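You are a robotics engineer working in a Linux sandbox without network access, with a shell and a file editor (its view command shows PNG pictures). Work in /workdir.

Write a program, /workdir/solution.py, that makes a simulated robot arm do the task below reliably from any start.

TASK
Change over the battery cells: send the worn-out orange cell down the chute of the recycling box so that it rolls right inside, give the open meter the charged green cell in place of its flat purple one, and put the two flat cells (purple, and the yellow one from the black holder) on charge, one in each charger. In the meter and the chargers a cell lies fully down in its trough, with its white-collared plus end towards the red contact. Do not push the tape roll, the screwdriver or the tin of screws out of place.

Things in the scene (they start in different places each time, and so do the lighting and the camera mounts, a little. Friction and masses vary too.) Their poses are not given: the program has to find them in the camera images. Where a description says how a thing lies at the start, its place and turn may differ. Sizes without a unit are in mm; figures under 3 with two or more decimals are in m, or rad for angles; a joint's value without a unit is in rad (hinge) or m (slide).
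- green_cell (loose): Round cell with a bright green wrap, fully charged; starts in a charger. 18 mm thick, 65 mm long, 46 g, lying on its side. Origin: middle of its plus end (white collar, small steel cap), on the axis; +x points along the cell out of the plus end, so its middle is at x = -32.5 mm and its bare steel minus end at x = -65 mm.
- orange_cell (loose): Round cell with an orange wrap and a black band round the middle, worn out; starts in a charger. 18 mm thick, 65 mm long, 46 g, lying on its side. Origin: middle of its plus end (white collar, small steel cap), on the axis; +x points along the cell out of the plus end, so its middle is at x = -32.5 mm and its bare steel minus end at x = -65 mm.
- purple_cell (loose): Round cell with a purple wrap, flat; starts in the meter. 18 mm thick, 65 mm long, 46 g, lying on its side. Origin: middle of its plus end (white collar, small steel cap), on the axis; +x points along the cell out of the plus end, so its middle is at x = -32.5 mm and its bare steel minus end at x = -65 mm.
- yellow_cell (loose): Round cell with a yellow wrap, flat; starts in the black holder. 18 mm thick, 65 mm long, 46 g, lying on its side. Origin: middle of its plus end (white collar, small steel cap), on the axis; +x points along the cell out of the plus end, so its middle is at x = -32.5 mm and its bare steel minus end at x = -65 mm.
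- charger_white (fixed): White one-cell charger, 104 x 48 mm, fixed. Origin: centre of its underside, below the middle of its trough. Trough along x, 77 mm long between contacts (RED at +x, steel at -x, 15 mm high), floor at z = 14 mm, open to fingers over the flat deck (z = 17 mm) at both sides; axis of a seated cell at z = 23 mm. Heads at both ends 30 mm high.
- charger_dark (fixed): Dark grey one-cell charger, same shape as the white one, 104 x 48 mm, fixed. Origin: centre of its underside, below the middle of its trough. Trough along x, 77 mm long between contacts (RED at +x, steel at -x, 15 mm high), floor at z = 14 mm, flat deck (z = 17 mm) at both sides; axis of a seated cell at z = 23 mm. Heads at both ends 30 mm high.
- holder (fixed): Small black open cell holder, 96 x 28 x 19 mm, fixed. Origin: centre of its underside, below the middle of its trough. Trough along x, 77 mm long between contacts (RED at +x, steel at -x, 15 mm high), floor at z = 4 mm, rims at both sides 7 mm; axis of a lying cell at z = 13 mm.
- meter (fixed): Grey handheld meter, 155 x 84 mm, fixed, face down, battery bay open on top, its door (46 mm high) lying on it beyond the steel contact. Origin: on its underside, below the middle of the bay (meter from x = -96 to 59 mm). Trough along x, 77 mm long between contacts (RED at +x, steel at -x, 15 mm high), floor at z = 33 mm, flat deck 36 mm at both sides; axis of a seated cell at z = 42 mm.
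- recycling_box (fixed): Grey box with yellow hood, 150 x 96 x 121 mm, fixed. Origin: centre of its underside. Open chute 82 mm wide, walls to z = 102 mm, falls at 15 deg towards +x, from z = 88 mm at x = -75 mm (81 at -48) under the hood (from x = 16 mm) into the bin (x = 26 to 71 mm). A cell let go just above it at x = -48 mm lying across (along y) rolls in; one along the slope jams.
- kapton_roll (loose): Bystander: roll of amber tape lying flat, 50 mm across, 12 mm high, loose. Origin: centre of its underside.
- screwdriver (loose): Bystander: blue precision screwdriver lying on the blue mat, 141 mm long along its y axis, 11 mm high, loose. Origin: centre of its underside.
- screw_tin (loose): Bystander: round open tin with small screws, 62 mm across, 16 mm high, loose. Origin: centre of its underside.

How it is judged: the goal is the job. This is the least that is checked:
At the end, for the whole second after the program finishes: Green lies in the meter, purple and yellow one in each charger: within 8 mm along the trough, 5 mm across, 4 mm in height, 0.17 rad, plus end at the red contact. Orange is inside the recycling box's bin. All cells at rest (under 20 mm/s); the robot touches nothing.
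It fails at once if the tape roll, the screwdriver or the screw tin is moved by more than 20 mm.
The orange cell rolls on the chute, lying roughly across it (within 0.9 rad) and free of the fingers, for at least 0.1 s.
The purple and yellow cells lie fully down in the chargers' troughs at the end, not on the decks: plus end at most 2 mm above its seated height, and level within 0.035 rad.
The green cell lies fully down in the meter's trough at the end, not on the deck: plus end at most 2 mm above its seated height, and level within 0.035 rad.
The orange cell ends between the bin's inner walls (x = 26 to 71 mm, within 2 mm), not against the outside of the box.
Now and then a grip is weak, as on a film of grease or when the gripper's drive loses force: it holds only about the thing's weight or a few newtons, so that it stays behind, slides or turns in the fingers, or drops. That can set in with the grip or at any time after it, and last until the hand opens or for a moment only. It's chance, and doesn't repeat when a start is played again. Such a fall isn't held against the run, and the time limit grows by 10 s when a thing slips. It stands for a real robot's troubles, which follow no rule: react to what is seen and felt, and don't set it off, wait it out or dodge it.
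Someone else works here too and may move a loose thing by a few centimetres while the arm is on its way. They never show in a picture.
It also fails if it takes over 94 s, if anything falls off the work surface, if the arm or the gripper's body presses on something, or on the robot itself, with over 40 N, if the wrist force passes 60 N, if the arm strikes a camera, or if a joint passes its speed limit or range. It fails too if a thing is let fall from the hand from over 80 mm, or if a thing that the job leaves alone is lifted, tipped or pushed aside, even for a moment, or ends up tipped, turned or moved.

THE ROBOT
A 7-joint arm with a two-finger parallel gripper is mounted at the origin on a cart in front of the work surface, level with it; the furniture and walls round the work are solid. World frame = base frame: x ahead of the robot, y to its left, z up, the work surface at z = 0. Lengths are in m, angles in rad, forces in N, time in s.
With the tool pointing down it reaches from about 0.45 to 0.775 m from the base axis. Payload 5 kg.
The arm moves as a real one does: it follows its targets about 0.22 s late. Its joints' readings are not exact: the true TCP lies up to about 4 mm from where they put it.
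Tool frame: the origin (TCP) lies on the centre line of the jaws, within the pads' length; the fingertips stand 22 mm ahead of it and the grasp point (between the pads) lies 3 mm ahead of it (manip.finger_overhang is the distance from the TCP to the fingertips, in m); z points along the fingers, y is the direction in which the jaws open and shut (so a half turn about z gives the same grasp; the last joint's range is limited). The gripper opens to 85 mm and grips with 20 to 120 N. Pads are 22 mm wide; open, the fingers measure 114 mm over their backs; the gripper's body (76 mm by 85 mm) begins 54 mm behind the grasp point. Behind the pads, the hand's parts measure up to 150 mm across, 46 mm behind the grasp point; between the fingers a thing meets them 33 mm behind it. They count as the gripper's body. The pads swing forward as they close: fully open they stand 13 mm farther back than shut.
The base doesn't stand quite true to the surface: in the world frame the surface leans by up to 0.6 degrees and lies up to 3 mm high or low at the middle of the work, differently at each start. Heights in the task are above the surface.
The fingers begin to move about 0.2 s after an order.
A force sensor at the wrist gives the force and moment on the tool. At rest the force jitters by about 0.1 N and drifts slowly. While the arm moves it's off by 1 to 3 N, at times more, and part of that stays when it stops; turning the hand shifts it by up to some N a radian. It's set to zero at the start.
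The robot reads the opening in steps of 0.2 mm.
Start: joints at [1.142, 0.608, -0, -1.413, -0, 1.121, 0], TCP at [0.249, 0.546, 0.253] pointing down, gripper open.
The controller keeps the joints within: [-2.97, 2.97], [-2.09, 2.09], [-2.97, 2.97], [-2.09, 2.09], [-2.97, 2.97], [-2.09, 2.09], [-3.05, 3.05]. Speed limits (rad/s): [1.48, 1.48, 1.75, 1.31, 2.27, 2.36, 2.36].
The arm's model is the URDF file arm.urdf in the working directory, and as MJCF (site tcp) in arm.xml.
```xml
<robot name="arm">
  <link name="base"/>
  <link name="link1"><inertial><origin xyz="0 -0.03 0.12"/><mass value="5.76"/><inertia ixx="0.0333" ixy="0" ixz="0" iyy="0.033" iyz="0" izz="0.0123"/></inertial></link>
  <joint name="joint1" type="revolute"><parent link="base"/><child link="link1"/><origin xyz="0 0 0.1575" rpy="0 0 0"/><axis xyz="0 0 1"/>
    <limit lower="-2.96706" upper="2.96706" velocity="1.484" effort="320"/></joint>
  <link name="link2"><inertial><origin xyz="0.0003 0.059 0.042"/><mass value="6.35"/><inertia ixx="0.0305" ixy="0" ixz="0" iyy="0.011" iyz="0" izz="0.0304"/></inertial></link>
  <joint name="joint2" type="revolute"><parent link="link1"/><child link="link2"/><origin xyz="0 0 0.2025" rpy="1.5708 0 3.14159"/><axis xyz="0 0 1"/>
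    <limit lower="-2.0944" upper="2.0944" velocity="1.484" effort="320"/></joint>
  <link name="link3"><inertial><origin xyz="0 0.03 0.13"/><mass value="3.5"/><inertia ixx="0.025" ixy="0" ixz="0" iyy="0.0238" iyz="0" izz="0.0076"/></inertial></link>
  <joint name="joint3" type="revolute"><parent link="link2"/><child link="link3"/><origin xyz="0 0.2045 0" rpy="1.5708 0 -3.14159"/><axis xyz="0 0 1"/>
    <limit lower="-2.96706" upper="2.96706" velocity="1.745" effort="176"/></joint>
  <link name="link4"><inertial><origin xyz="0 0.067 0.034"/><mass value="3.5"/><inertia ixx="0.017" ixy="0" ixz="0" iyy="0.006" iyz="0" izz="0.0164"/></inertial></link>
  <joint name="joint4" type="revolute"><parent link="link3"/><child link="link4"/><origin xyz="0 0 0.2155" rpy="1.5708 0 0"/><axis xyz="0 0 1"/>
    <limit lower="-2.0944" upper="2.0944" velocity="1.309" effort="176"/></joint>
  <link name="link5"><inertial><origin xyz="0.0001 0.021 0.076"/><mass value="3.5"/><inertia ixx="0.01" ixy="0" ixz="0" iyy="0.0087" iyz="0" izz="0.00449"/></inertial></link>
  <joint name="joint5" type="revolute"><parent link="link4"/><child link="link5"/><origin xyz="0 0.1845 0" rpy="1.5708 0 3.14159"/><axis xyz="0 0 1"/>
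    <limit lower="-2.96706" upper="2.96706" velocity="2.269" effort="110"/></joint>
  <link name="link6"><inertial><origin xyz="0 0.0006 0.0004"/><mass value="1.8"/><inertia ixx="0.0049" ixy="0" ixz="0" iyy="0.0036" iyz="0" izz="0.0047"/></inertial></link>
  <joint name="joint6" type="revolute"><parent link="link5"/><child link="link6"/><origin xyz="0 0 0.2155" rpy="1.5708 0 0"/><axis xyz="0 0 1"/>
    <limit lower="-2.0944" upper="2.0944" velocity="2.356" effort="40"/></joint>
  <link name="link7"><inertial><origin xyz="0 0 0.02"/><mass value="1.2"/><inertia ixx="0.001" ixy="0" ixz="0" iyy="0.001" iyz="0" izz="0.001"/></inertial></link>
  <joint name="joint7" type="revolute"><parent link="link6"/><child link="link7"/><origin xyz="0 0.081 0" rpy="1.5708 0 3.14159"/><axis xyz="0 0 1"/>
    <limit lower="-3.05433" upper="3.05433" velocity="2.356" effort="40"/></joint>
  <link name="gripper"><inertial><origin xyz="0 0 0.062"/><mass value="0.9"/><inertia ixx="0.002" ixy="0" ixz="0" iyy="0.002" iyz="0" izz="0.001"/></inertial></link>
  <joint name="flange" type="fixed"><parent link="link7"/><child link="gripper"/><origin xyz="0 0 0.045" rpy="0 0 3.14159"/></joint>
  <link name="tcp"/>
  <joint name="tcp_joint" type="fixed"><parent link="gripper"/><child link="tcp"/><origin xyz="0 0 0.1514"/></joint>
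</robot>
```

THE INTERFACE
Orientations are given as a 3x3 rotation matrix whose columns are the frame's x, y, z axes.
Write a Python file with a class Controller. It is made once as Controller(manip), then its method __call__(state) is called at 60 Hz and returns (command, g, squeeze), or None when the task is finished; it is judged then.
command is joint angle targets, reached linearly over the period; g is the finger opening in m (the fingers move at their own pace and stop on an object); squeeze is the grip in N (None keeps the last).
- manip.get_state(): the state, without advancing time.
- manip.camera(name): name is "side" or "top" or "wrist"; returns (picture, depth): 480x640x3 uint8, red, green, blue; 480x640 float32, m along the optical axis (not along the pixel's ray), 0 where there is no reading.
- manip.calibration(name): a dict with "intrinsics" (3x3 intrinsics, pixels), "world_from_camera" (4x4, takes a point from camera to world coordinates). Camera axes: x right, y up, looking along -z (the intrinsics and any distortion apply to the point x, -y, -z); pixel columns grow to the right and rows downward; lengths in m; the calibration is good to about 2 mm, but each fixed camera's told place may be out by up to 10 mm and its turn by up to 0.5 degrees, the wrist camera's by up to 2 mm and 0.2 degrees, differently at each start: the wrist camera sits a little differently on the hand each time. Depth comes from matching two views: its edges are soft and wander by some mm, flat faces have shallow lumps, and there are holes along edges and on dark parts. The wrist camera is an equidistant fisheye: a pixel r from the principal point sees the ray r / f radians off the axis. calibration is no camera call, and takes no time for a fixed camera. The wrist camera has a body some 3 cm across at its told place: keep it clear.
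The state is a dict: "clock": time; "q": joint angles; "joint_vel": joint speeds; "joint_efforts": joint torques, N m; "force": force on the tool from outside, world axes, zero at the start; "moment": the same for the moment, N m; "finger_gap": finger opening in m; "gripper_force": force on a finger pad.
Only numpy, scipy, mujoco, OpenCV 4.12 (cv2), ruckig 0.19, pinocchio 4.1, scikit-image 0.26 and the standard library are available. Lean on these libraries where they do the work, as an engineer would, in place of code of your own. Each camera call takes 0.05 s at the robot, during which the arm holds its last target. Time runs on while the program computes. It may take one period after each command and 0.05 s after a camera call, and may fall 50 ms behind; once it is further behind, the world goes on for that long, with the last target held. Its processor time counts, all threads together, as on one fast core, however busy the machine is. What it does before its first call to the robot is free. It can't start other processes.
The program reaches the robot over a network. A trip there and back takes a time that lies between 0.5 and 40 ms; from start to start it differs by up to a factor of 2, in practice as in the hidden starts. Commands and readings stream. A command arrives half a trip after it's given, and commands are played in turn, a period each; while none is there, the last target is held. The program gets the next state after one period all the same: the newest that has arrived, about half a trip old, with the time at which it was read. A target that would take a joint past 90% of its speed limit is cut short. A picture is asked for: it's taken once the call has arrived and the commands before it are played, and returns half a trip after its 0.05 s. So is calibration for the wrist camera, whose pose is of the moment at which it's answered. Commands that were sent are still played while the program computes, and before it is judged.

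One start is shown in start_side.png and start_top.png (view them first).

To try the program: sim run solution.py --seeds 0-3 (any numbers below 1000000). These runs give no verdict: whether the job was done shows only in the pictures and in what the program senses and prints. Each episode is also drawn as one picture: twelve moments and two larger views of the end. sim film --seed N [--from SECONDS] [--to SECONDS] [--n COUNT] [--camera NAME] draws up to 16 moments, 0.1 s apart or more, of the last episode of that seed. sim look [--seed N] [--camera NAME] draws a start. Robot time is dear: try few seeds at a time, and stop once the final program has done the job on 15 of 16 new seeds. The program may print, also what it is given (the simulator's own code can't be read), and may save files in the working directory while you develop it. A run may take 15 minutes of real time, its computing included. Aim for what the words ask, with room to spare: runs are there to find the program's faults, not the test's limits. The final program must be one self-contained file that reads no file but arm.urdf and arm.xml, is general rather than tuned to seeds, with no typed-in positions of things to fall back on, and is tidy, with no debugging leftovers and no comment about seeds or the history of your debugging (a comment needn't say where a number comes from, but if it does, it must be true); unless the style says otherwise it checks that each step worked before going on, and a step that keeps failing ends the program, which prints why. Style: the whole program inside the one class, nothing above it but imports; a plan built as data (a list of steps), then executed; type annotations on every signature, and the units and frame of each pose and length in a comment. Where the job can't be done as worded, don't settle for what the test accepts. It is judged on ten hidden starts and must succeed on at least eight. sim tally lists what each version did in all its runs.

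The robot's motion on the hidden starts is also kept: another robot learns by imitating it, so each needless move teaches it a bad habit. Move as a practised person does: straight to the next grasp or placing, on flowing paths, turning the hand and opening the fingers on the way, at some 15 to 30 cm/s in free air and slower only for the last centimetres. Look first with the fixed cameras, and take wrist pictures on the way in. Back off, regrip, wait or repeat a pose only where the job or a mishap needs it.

View /workdir/start_side.png

View /workdir/start_top.png

```bash
cd /workdir; ls -la; cat arm.xml; sim --help; sim run --help; sim look --help; sim film --help; nproc; which python python3; python3 -V
```

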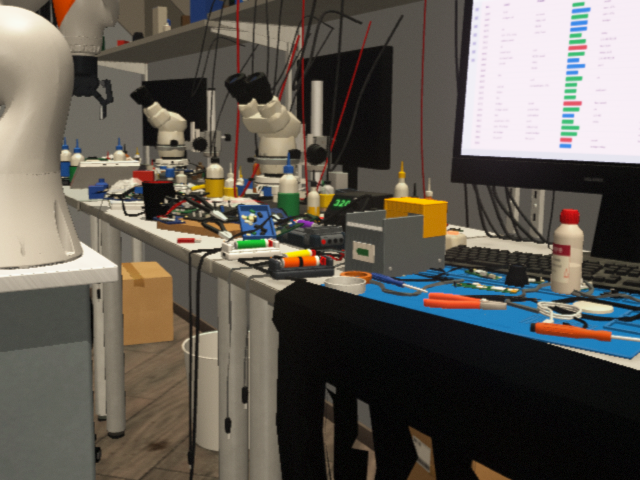

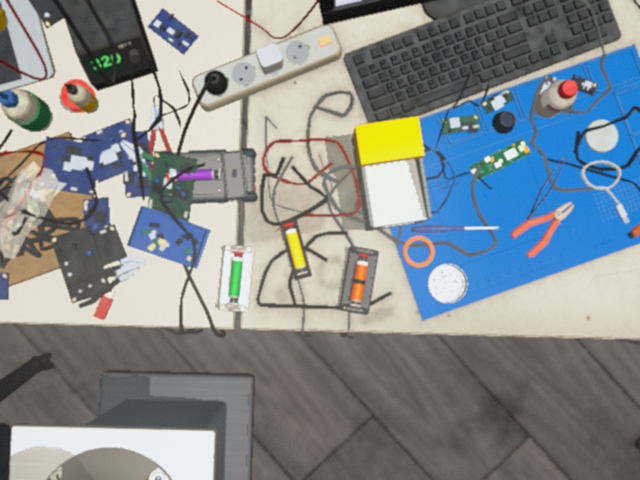

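```text
total 952
drwxr-xr-x  3 agent agent   4096 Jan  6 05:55 .
drwxr-xr-x 23 root  root    4096 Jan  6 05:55 ..
-rw-r--r--  1 agent agent   3293 Jan  1  1970 arm.urdf
-rw-r--r--  1 agent agent   2247 Jan  1  1970 arm.xml
drwxr-xr-x  2 agent agent   4096 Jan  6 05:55 pics
-rw-r--r--  1 agent agent 460807 Jan  1  1970 start_side.png
-rw-r--r--  1 agent agent 488865 Jan  1  1970 start_top.png
<mujoco model="arm">
  <compiler angle="radian" eulerseq="XYZ"/>
  <worldbody>
    <body name="link1" pos="0 0 0.1575" euler="0 0 0">
      <joint name="joint1" axis="0 0 1" range="-2.96706 2.96706" armature="6.59"/>
      <inertial pos="0 -0.03 0.12" mass="5.76" fullinertia="0.0333 0.033 0.0123 0 0 0"/>
      <body name="link2" pos="0 0 0.2025" euler="1.5708 0 3.14159">
        <joint name="joint2" axis="0 0 1" range="-2.0944 2.0944" armature="6.58"/>
        <inertial pos="0.0003 0.059 0.042" mass="6.35" fullinertia="0.0305 0.011 0.0304 0 0 0"/>
        <body name="link3" pos="0 0.2045 0" euler="1.5708 0 -3.14159">
          <joint name="joint3" axis="0 0 1" range="-2.96706 2.96706" armature="3.12"/>
          <inertial pos="0 0.03 0.13" mass="3.5" fullinertia="0.025 0.0238 0.0076 0 0 0"/>
          <body name="link4" pos="0 0 0.2155" euler="1.5708 0 0">
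            <joint name="joint4" axis="0 0 1" range="-2.0944 2.0944" armature="3.12"/>
            <inertial pos="0 0.067 0.034" mass="3.5" fullinertia="0.017 0.006 0.0164 0 0 0"/>
            <body name="link5" pos="0 0.1845 0" euler="1.5708 0 3.14159">
              <joint name="joint5" axis="0 0 1" range="-2.96706 2.96706" armature="1.76"/>
              <inertial pos="0.0001 0.021 0.076" mass="3.5" fullinertia="0.01 0.0087 0.00449 0 0 0"/>
              <body name="link6" pos="0 0 0.2155" euler="1.5708 0 0">
                <joint name="joint6" axis="0 0 1" range="-2.0944 2.0944" armature="0.512"/>
                <inertial pos="0 0.0006 0.0004" mass="1.8" fullinertia="0.0049 0.0036 0.0047 0 0 0"/>
                <body name="link7" pos="0 0.081 0" euler="1.5708 0 3.14159">
                  <joint name="joint7" axis="0 0 1" range="-3.05433 3.05433" armature="0.504"/>
                  <inertial pos="0 0 0.02" mass="1.2" fullinertia="0.001 0.001 0.001 0 0 0"/>
                  <body name="gripper" pos="0 0 0.045" euler="0 0 3.14159">
                    <inertial pos="0 0 0.062" mass="0.9" diaginertia="0.002 0.002 0.001"/>
                    <site name="tcp" pos="0 0 0.1514"/>
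                  </body>
                </body>
              </body>
            </body>
          </body>
        </body>
      </body>
    </body>
  </worldbody>
</mujoco>usage: sim [-h] {run,look,film,tally} ...

positional arguments:
  {run,look,film,tally}

options:
  -h, --help            show this help message and exit
usage: sim run [-h] [--seeds SEEDS] [--film] program

positional arguments:
  program

options:
  -h, --help     show this help message and exit
  --seeds SEEDS
  --film
usage: sim look [-h] [--seed SEED] [--camera CAMERA]

options:
  -h, --help       show this help message and exit
  --seed SEED
  --camera CAMERA
usage: sim film [-h] [--seed SEED] [--from START] [--to STOP] [--n N]
                [--camera CAMERA]

options:
  -h, --help       show this help message and exit
  --seed SEED
  --from START
  --to STOP
  --n N
  --camera CAMERA
4
/bin/python
/bin/python3
Python 3.13.15
```

```bash
cd /workdir; for s in 1 2 3; do sim look --seed $s --camera top; done; sim look --seed 1 --camera wrist; ls pics; sim tally
```

```text
picture: /workdir/pics/look_1.png
picture: /workdir/pics/look_2.png
picture: /workdir/pics/look_3.png
picture: /workdir/pics/look_4.png
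look_1.png
look_2.png
look_3.png
look_4.png
no runs yet
```

View /workdir/pics/look_1.png

View /workdir/pics/look_2.png

View /workdir/pics/look_3.png

View /workdir/pics/look_4.png

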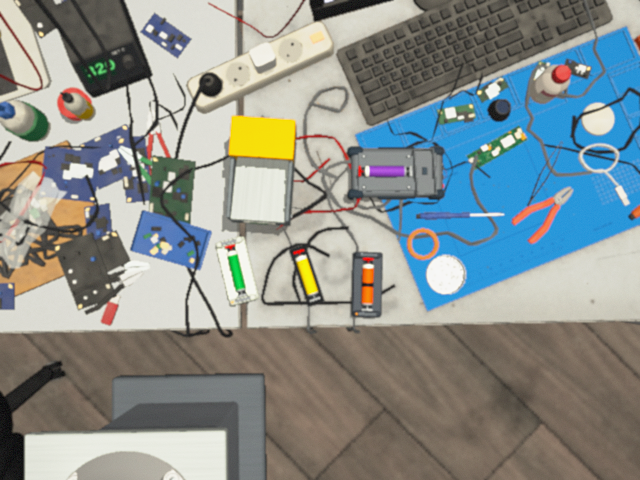

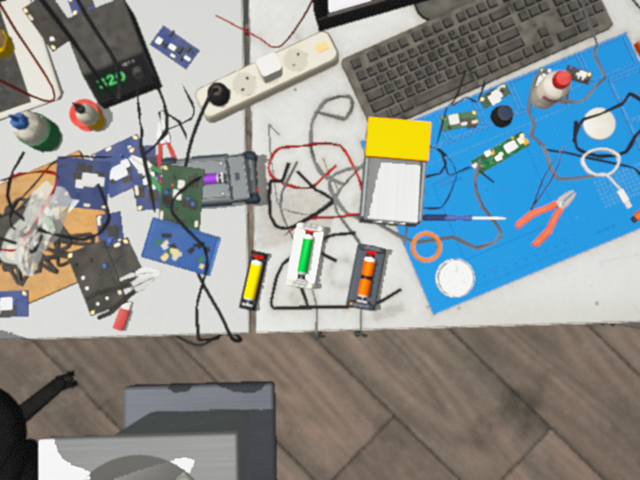

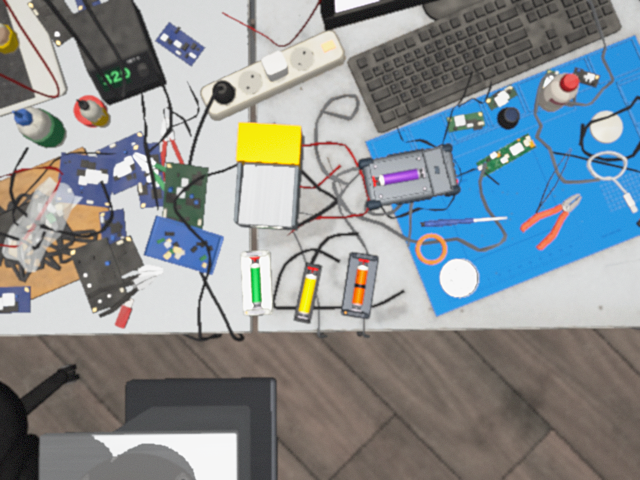

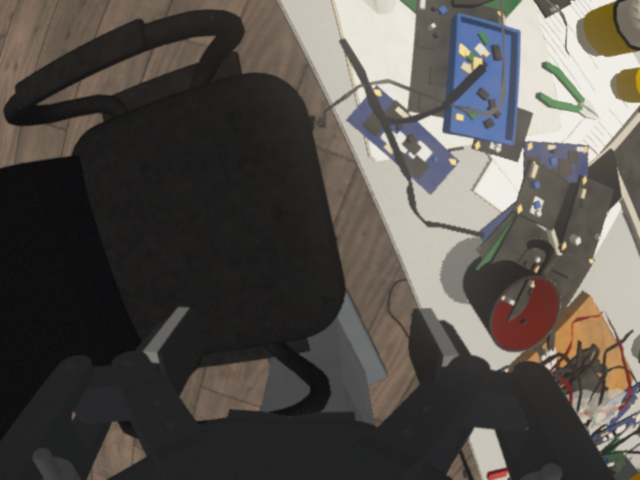

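```bash
mkdir -p /workdir/dev /workdir/data; cd /workdir; cat > dev/probe0.py <<'E'
import numpy as np, pickle, time, os
class Controller:
    def __init__(s, m):
        s.m=m
        d={}
        d['state']=m.get_state()
        for c in ('top','side','wrist'):
            d[c]=(m.camera(c), m.calibration(c))
        print([a for a in dir(m) if not a.startswith('_')], m.finger_overhang)
        print(d['state'], d['top'][1], d['side'][1], d['wrist'][1], os.getcwd())
        pickle.dump(d,open('/workdir/data/p0_%d.pkl'%(time.time_ns()),'wb'))
    def __call__(s, st): return None
E
time sim run dev/probe0.py --seeds 2; ls data
```

```text
seed 2: ran (1.47 s)
  peaks (forces smoothed over 0.04 s; joint_speed as a share of its limit): {'wrist_N': 0.02, 'joint_speed': 0.0}
  printed:
    ['PlanningError', 'calibration', 'camera', 'finger_overhang', 'get_state'] 0.022
    {'clock': 0.0, 'q': array([ 1.14201471e+00,  6.07804971e-01,  8.07180484e-06, -1.41319757e+00,
           -7.77667327e-06,  1.12061193e+00,  2.52592559e-06]), 'joint_vel': array([ 8.14502831e-04,  5.11730446e-04,  6.16937629e-04, -1.04268142e-03,
            8.40736925e-04, -4.68337655e-05,  1.88991833e-05]), 'joint_efforts': array([-1.07407251e-01, -5.82724067e+01, -5.31992099e-01,  2.38351403e+01,
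           -6.35843250e-01,  1.68489865e-02, -3.65157741e-03]), 'force': array([0., 0., 0.]), 'moment': array([ 0.00109692,  0.00572271, -0.0031168 ]), 'gripper_force': 0.0, 'finger_gap': 0.085432} {'intrinsics': array([[847.65742392,   0.        , 324.43443194],
           [  0.        , 847.65742392, 231.5209405 ],
           [  0.        ,   0.        ,   1.        ]]), 'world_from_camera': array([[-0.02998151,  0.99585463, -0.08587582,  0.36023303],
           [-0.99946126, -0.0310157 , -0.01073372, -0.32457365],
           [-0.01335272,  0.08550774,  0.99624803,  1.3937392 ],
           [ 0.        ,  0.        ,  0.        ,  1.        ]])} {'intrinsics': array([[740.28509978,   0.        , 320.10166629],
           [  0.        , 740.28509978, 225.36623184],
           [  0.        ,   0.        ,   1.        ]]), 'world_from_camera': array([[ 0.86700249,  0.08375785, -0.4912141 , -0.16597382],
           [-0.49790045,  0.10595825, -0.86073689, -1.44557742],
           [-0.02004529,  0.99083675,  0.13356914,  0.25488682],
           [ 0.        ,  0.        ,  0.        ,  1.        ]])} {'intrinsics': array([[371.64829954,   0.        , 323.44732916],
           [  0.        , 371.64829954, 245.89593043],
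           [  0.        ,   0.        ,   1.        ]]), 'world_from_camera': array([[ 9.09680230e-01,  3.98527752e-01,  1.16865351e-01,
             2.85608010e-01],
           [-4.15308758e-01,  8.72434933e-01,  2.57635251e-01,
             6.07834055e-01],
           [ 7.17382678e-04, -2.82900898e-01,  9.59148877e-01,
             3.73808521e-01],
           [ 0.00000000e+00,  0.00000000e+00,  0.00000000e+00,
             1.00000000e+00]])} /workdir
1 run
p0_1799215017780178362.pkl

real	0m4.145s
user	0m0.027s
sys	0m0.000s
```

```bash
cd /workdir; cat > dev/v0.py <<'E'
import pickle,glob,cv2,numpy as np
d=pickle.load(open(sorted(glob.glob('data/p0*'))[-1],'rb'))
(im,dep),cal=d['top']
K,T=cal['intrinsics'],cal['world_from_camera']
v,u=np.mgrid[:480,:640]
P=np.stack([(u-K[0,2])/K[0,0]*dep,-(v-K[1,2])/K[1,1]*dep,-dep],-1)@T[:3,:3].T+T[:3,3]
z=np.where(dep>0,P[...,2],-1)
h=cv2.applyColorMap(np.clip((z+0.02)/0.15*255,0,255).astype('u1'),cv2.COLORMAP_TURBO);h[dep==0]=0
c=lambda a:cv2.resize(a[100:340,130:470],None,fx=3,fy=3,interpolation=cv2.INTER_CUBIC)
cv2.imwrite('pics/a.png',np.vstack([c(im[...,::-1]),c(h)]))
for p in [(255,280),(305,255),(367,275),(210,180),(398,140),(395,195),(455,278),(300,200)]: print(p,P[p[1],p[0]],im[p[1],p[0]])
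(im,dep),cal=d['side']
cv2.imwrite('pics/b.png',cv2.resize(im[150:330,180:480,::-1],None,fx=4,fy=4,interpolation=cv2.INTER_CUBIC))
E
python dev/v0.py
```

View /workdir/pics/a.png

View /workdir/pics/b.png

```text
(255, 280) [ 0.40320829 -0.1953112   0.02403513] [245 225  10]
(305, 255) [ 0.44051941 -0.27759957  0.03477504] [ 34 222  88]
(367, 275) [ 0.40537181 -0.37591469  0.03603265] [240 110  24]
(210, 180) [ 0.56374367 -0.13009221  0.05561912] [164  72 217]
(398, 140) [ 0.6055186  -0.4265922   0.12334768] [247 225  10]
(395, 195) [ 0.5267959  -0.42191828  0.0831457 ] [237 238 236]
(455, 278) [ 0.39715617 -0.5206189   0.00424763] [246 246 246]
(300, 200) [ 0.36023303 -0.32457365  1.3937392 ] [210 207 198]
```

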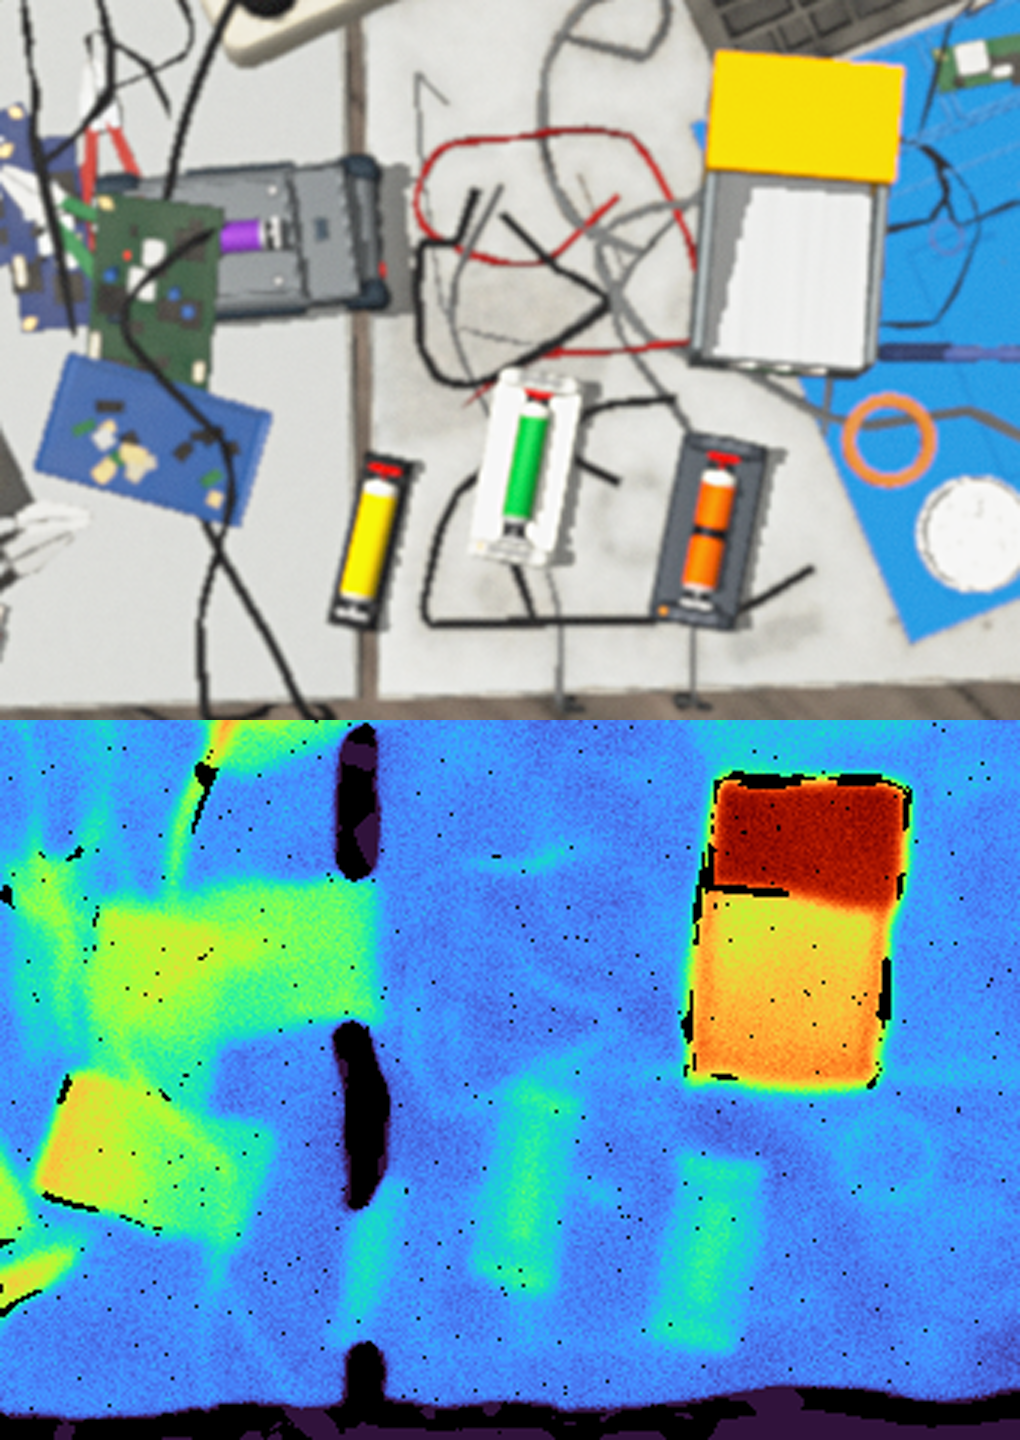

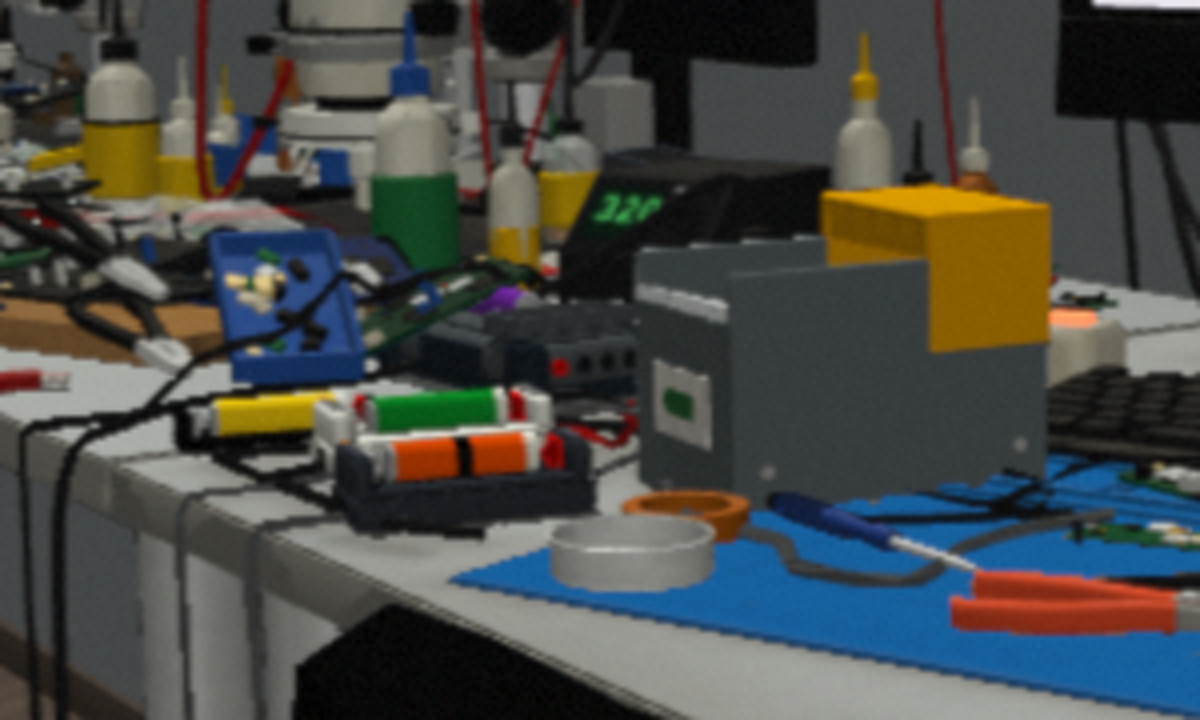

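```bash
cd /workdir; rm pics/look*; for s in $(seq 4 27); do sim look --seed $s --camera top; done >/tmp/l; python - <<'E'
import cv2,numpy as np
fs=[l.split()[1] for l in open('/tmp/l')]
ims=[]
for i,f in enumerate(fs):
    im=cv2.imread(f); cv2.imwrite('data/top_%d.png'%(i+4),im)
    a=cv2.resize(im[100:340,140:490],None,fx=1.45,fy=1.45,interpolation=cv2.INTER_CUBIC); cv2.putText(a,str(i+4),(5,25),0,0.8,(0,0,255),2); ims.append(a)
for k in range(2):
    cv2.imwrite('pics/m%d.png'%k,np.vstack([np.hstack(ims[k*12+r*3:k*12+r*3+3]) for r in range(4)]))
E
```

View /workdir/pics/m0.png

View /workdir/pics/m1.png

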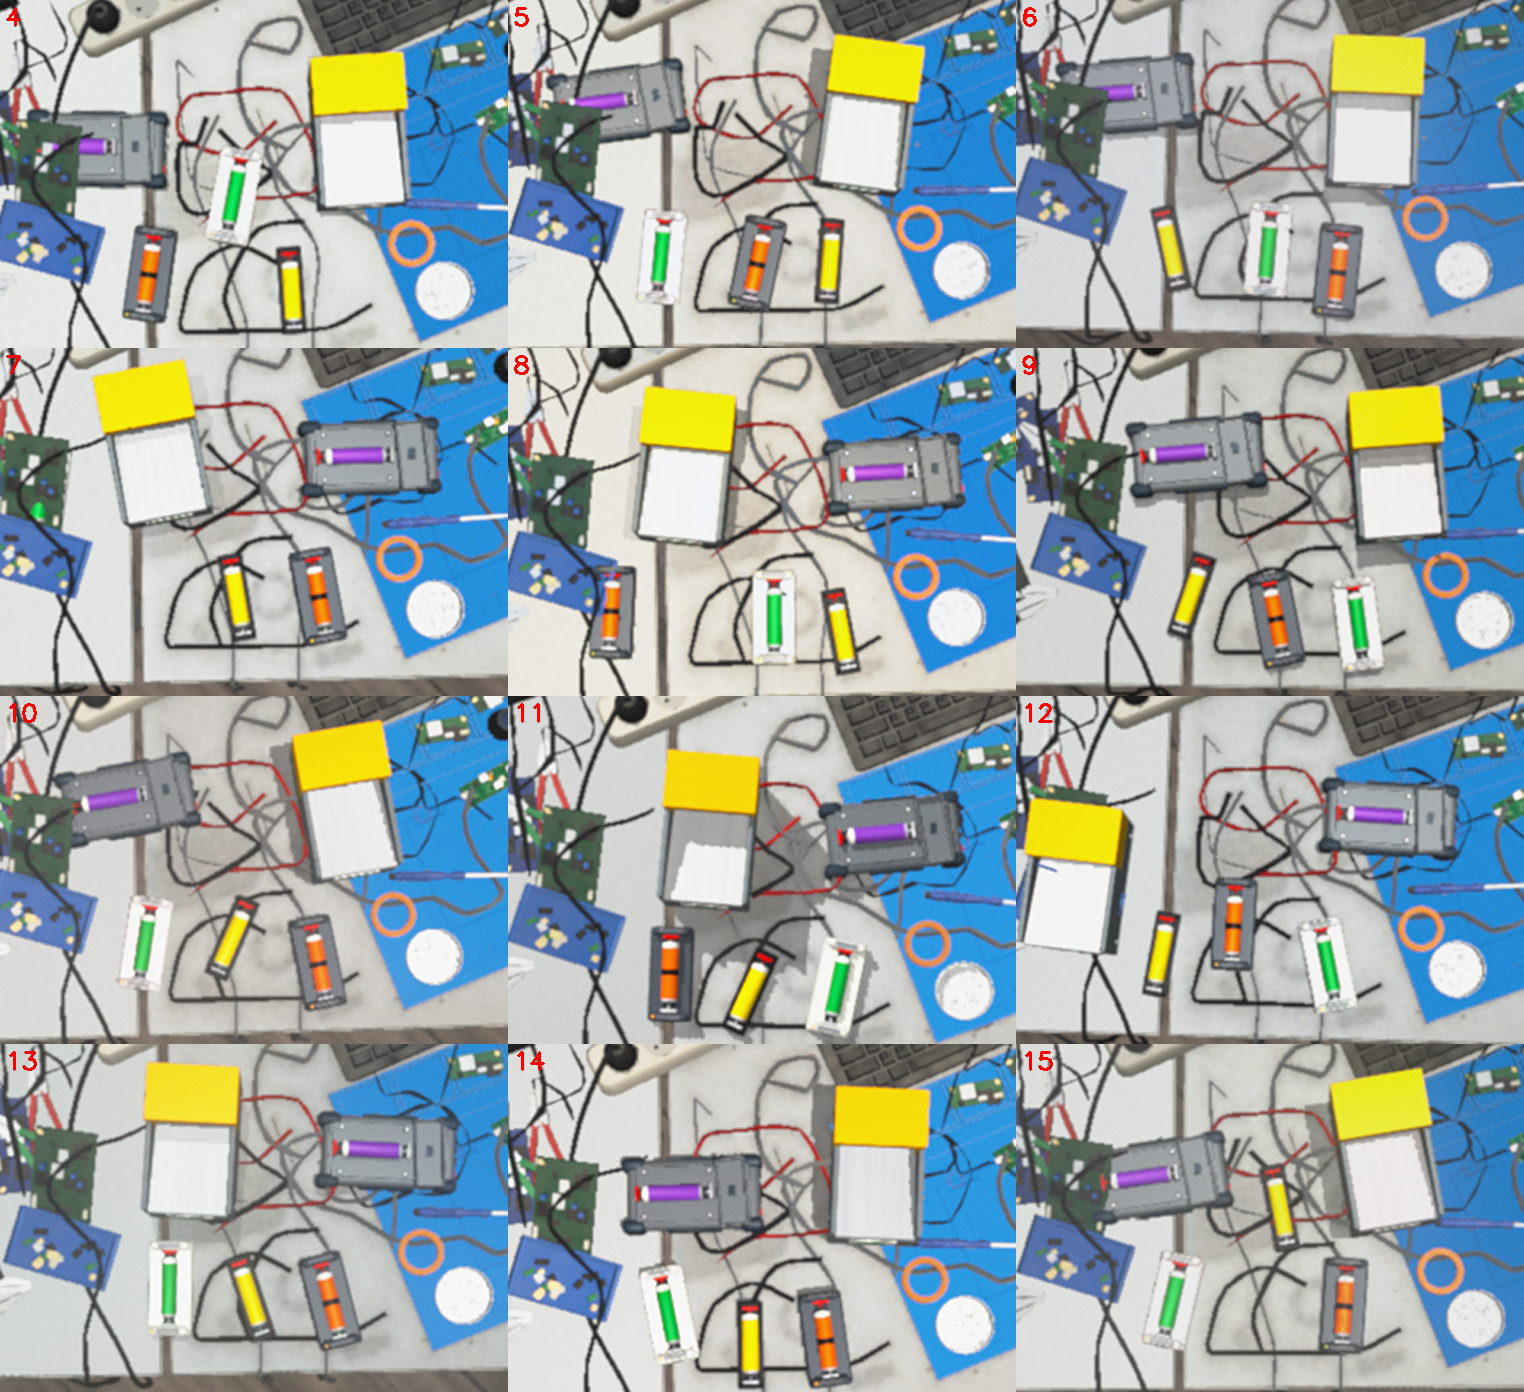

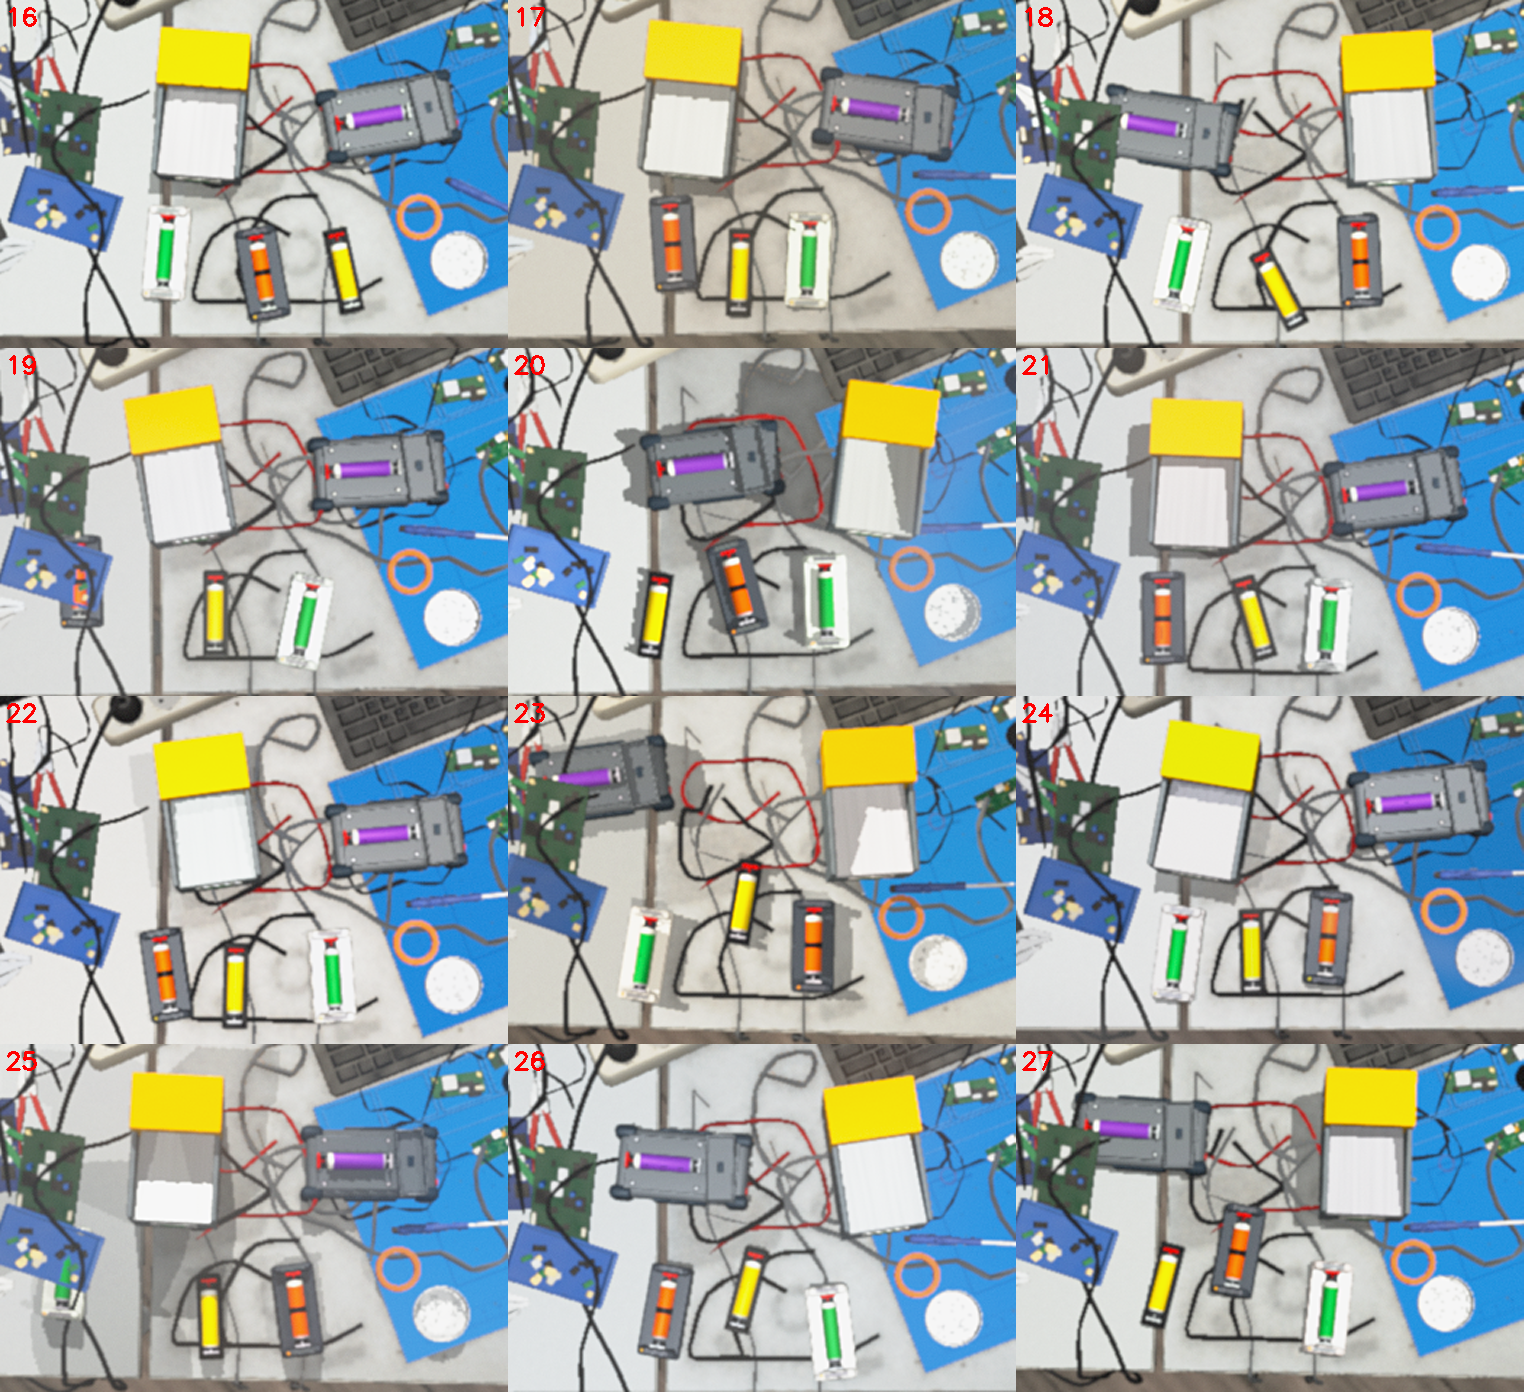

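```bash
cd /workdir; cat > dev/probe1.py <<'E'
import numpy as np, pickle, time, cv2, mujoco
class Controller:
    def __init__(s, m):
        s.m=m
        s.model=mujoco.MjModel.from_xml_path('arm.xml'); s.data=mujoco.MjData(s.model)
        s.st=m.get_state(); s.log=[]; s.pics=[]
        s.q=s.st['q'].copy(); s.g=0.085; s.sq=40
        s.d={c:(m.camera(c), m.calibration(c)) for c in ('top','side','wrist')}
        s.d['q0']=s.q.copy()
        s.gen=s.run()
    def fk(s,q):
        s.data.qpos[:]=q; mujoco.mj_kinematics(s.model,s.data); mujoco.mj_comPos(s.model,s.data)
        T=np.eye(4); T[:3,:3]=s.data.site_xmat[0].reshape(3,3); T[:3,3]=s.data.site_xpos[0]; return T
    def ik(s,p):
        x,y,z,yaw=p; r=np.hypot(x,y); th=np.arctan2(y,x); h=z+0.2774-0.36
        c=(r*r+h*h-.42**2-.4**2)/(2*.42*.4); e=min(np.arccos(c),2.08)
        a=np.arctan2(r,h)-np.arctan2(.4*np.sin(e),.42+.4*np.cos(e))
        return np.array([th,a,0,-e,0,np.pi-a-e,th-yaw])
    def move(s,p,v=0.25,T=None,snap=None):
        a=s.p.copy(); p=np.array(p,float)
        T=T or max(0.5,1.5*np.linalg.norm(p[:3]-a[:3])/v,abs(p[3]-a[3])/1.0)
        pol=lambda p:np.array([np.hypot(p[0],p[1]),np.arctan2(p[1],p[0]),p[2],p[3]])
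        n=int(T*60)
        for i in range(1,n+1):
            t=i/n; w=t*t*(3-2*t); b=pol(a)+(pol(p)-pol(a))*w
            s.p=np.array([b[0]*np.cos(b[1]),b[0]*np.sin(b[1]),b[2],b[3]]); s.q=s.ik(s.p); yield
            if snap and i==n//2: s.snap(snap,False)
    def wait(s,T):
        for _ in range(int(T*60)): yield
    def snap(s,name,cal=True):
        a=s.m.get_state(); im=s.m.camera('wrist'); b=s.m.get_state()
        s.pics.append(dict(name=name,im=im,a=a,b=b,cal=s.m.calibration('wrist') if cal else None))
    def run(s):
        T=s.fk(s.q); print(T.round(3)); s.p=np.r_[T[:3,3],s.q[0]]
        (im,dep),cal=s.d['top']; K,T=cal['intrinsics'],cal['world_from_camera']
        hsv=cv2.cvtColor(im,cv2.COLOR_RGB2HSV)
        def pt(u,v,z):
            r=T[:3,:3]@np.stack([(u-K[0,2])/K[0,0],-(v-K[1,2])/K[1,1],-np.ones_like(u)]); return (T[:3,3,None]+r*(z-T[2,3])/r[2]).T
        C={}
        for n,lo,hi,z,roi in [('orange',6,17,.028,(170,400,230,320)),('purple',130,150,.047,(170,450,140,220)),('green',55,75,.028,(180,400,210,320)),('yellow',22,33,.018,(200,400,215,320))]:
            k=((hsv[...,0]>=lo)&(hsv[...,0]<=hi)&(hsv[...,1]>140)&(hsv[...,2]>130)); v,u=np.nonzero(k)
            o=(u>roi[0])&(u<roi[1])&(v>roi[2])&(v<roi[3]); P=pt(u[o]*1.,v[o]*1.,z); c=np.median(P,0)
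            P=P[np.linalg.norm(P-c,axis=1)<.035]; c=P.mean(0); a=np.linalg.svd(P-c)[2][0]
            ref=np.array([0,1,0]) if n=='purple' else np.array([1,0,0])
            if a@ref<0:a=-a
            if len(P)<100: a=ref
            C[n]=(c[0],c[1],np.arctan2(a[1],a[0]),z-.005)
        print(C); s.g=0.04
        for n in C:
            x,y,yaw,z=C[n]
            yield from s.move([x,y,0.2,yaw]); yield from s.wait(.5); s.snap(n+'200')
            yield from s.move([x,y,z+0.075,yaw],snap=n+'mov'); yield from s.wait(.5); s.snap(n+'75')
            yield from s.move([x,y,z+0.045,yaw]); yield from s.wait(.5); s.snap(n+'45')
            if n in s.PICK:
                f0=s.st['force'].copy()
                while s.st['force'][2]-f0[2]<4 and s.p[2]>z:
                    s.p[2]-=0.015/60; s.q=s.ik(s.p); yield
                print(n,'touch',s.p,s.fk(s.st['q'])[:3,3],s.st['clock'])
                zz=s.fk(s.st['q'])[2,3]
                yield from s.wait(.4); print(s.st['force']-f0)
                yield from s.move([x,y,zz+0.004,yaw]); yield from s.wait(.3); s.snap(n+'down')
                s.g=0.0; yield from s.wait(1); s.snap(n+'grip'); print(s.st,s.st['force']-f0)
                yield from s.move([x,y,zz+0.05,yaw]); yield from s.wait(.4); s.snap(n+'up50')
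                yield from s.move([x,y,zz+0.1,yaw]); yield from s.wait(.4); s.snap(n+'up100')
                yield from s.move([x-.03,y+.04,zz+0.1,yaw]); yield from s.wait(.4); s.snap(n+'side')
                yield from s.move([x,y,zz+0.05,yaw]); yield from s.move([x,y,zz+0.005,yaw],v=.06); yield from s.wait(.3)
                s.g=0.04; yield from s.wait(.7)
            yield from s.move([x,y,0.2,yaw])
        s.d['top2']=(s.m.camera('top'),cal)
    PICK=('orange','purple')
    def __call__(s, st):
        s.st=st; s.log.append((st,s.q.copy(),s.g))
        try: next(s.gen)
        except StopIteration:
            s.d['log']=s.log; s.d['pics']=s.pics
            pickle.dump(s.d,open('/workdir/data/p1_%d.pkl'%(time.time_ns()),'wb')); return None
        return s.q,s.g,s.sq
E
time sim run dev/probe1.py --seeds 1; ls data pics
```

```text
seed 1: stopped at 11.07 s: the force at the wrist passed 60 N (11.07 s)
  peaks (forces smoothed over 0.04 s; joint_speed as a share of its limit): {'wrist_N': 63.16, 'joint_speed': 0.35}
  printed:
    [[ 0.416  0.909 -0.     0.249]
     [ 0.909 -0.416 -0.     0.546]
     [-0.    -0.    -1.     0.253]
     [ 0.     0.     0.     1.   ]]
    {'orange': (np.float64(0.3683249503169439), np.float64(-0.37630527393668006), np.float64(-0.04837855446801956), 0.023), 'purple': (np.float64(0.5460497551936999), np.float64(-0.4086086529007697), np.float64(1.5531269749179377), 0.042), 'green': (np.float64(0.39359686612107303), np.float64(-0.17067419816375334), np.float64(0.22064577331172158), 0.023), 'yellow': (np.float64(0.3847608427958275), np.float64(-0.28159861473797143), np.float64(0.30131311653872217), 0.012999999999999998)}
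    orange touch [ 0.36832495 -0.37630527  0.033      -0.04837855] [ 0.36834729 -0.37633814  0.03635886] 10.9583
seed 1 drawn, picture: /workdir/pics/film_2_1.png
1 run
data:
p0_1799215017780178362.pkl
top_10.png
top_11.png
top_12.png
top_13.png
top_14.png
top_15.png
top_16.png
top_17.png
top_18.png
top_19.png
top_20.png
top_21.png
top_22.png
top_23.png
top_24.png
top_25.png
top_26.png
top_27.png
top_4.png
top_5.png
top_6.png
top_7.png
top_8.png
top_9.png

pics:
a.png
b.png
film_2_1.png
look_10.png
look_11.png
look_12.png
look_13.png
look_14.png
look_15.png
look_16.png
look_17.png
look_18.png
look_19.png
look_20.png
look_21.png
look_22.png
look_23.png
look_24.png
look_25.png
look_26.png
look_27.png
look_28.png
look_5.png
look_6.png
look_7.png
look_8.png
look_9.png
m0.png
m1.png

real	0m18.839s
user	0m0.015s
sys	0m0.015s
```

```bash
cd /workdir; rm pics/look*; python - <<'E'
s=open('dev/probe1.py').read()
a=s.index("                while s.st['force']"); b=s.index("                yield from s.move([x,y,zz+0.004")
s=s[:a]+"                zz=z+0.0135\n"+s[b:]
open('dev/probe1.py','w').write(s)
E
time sim run dev/probe1.py --seeds 1; ls data/*.pkl
```

```text
seed 1: ran (40.92 s, 0.09 s of it while the program computed)
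  peaks (forces smoothed over 0.04 s; joint_speed as a share of its limit): {'wrist_N': 14.43, 'joint_speed': 0.57}
  printed:
    [[ 0.416  0.909 -0.     0.249]
     [ 0.909 -0.416 -0.     0.546]
     [-0.    -0.    -1.     0.253]
     [ 0.     0.     0.     1.   ]]
    {'orange': (np.float64(0.3683249503169439), np.float64(-0.37630527393668006), np.float64(-0.04837855446801956), 0.023), 'purple': (np.float64(0.5460497551936999), np.float64(-0.4086086529007697), np.float64(1.5531269749179377), 0.042), 'green': (np.float64(0.39359686612107303), np.float64(-0.17067419816375334), np.float64(0.22064577331172158), 0.023), 'yellow': (np.float64(0.3847608427958275), np.float64(-0.28159861473797143), np.float64(0.30131311653872217), 0.012999999999999998)}
    {'clock': 10.5, 'q': array([-7.96107163e-01,  8.07905439e-01,  4.66751992e-05, -1.74198190e+00,
            3.88461476e-05,  5.90775117e-01, -7.47742035e-01]), 'joint_vel': array([-0.00120511,  0.00086217,  0.00039527, -0.00046264,  0.00042081,
           -0.00067236,  0.00025425]), 'joint_efforts': array([ 2.26513074e-01, -5.14572389e+01, -7.33374717e-01,  1.20961068e+01,
           -5.15968969e-01,  1.52011620e-01,  7.74931397e-04]), 'force': array([-6.66541905,  0.02631834, 12.22036189]), 'moment': array([ 0.02838275, -0.23155323, -0.0077487 ]), 'gripper_force': 40.041056871414185, 'finger_gap': 0.016284} [ 0.14876675  0.2218421  12.08498361]
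    {'clock': 23.2667, 'q': array([-6.42410357e-01,  1.03278003e+00,  6.24299087e-06, -1.17576064e+00,
            6.48412623e-06,  9.32824872e-01, -2.19552767e+00]), 'joint_vel': array([-7.52252004e-05,  3.28535695e-04, -1.16254273e-04, -5.75602397e-04,
            4.33435643e-04, -3.50133879e-04,  5.15378101e-04]), 'joint_efforts': array([ 3.48271922e-01, -7.02232138e+01, -6.28998620e-01,  2.05013671e+01,
           -5.48456629e-01, -1.59506270e-01, -2.45011236e-03]), 'force': array([1.40447156, 2.56311032, 4.35371243]), 'moment': array([ 0.09795937,  0.05883362, -0.01929404]), 'gripper_force': 40.84015488624573, 'finger_gap': 0.016048} [-0.5010309   0.48438266  4.26235918]
seed 1 drawn, picture: /workdir/pics/film_3_1.png
1 run
data/p0_1799215017780178362.pkl
data/p1_1799215348514895905.pkl

real	0m57.456s
user	0m0.023s
sys	0m0.012s
```

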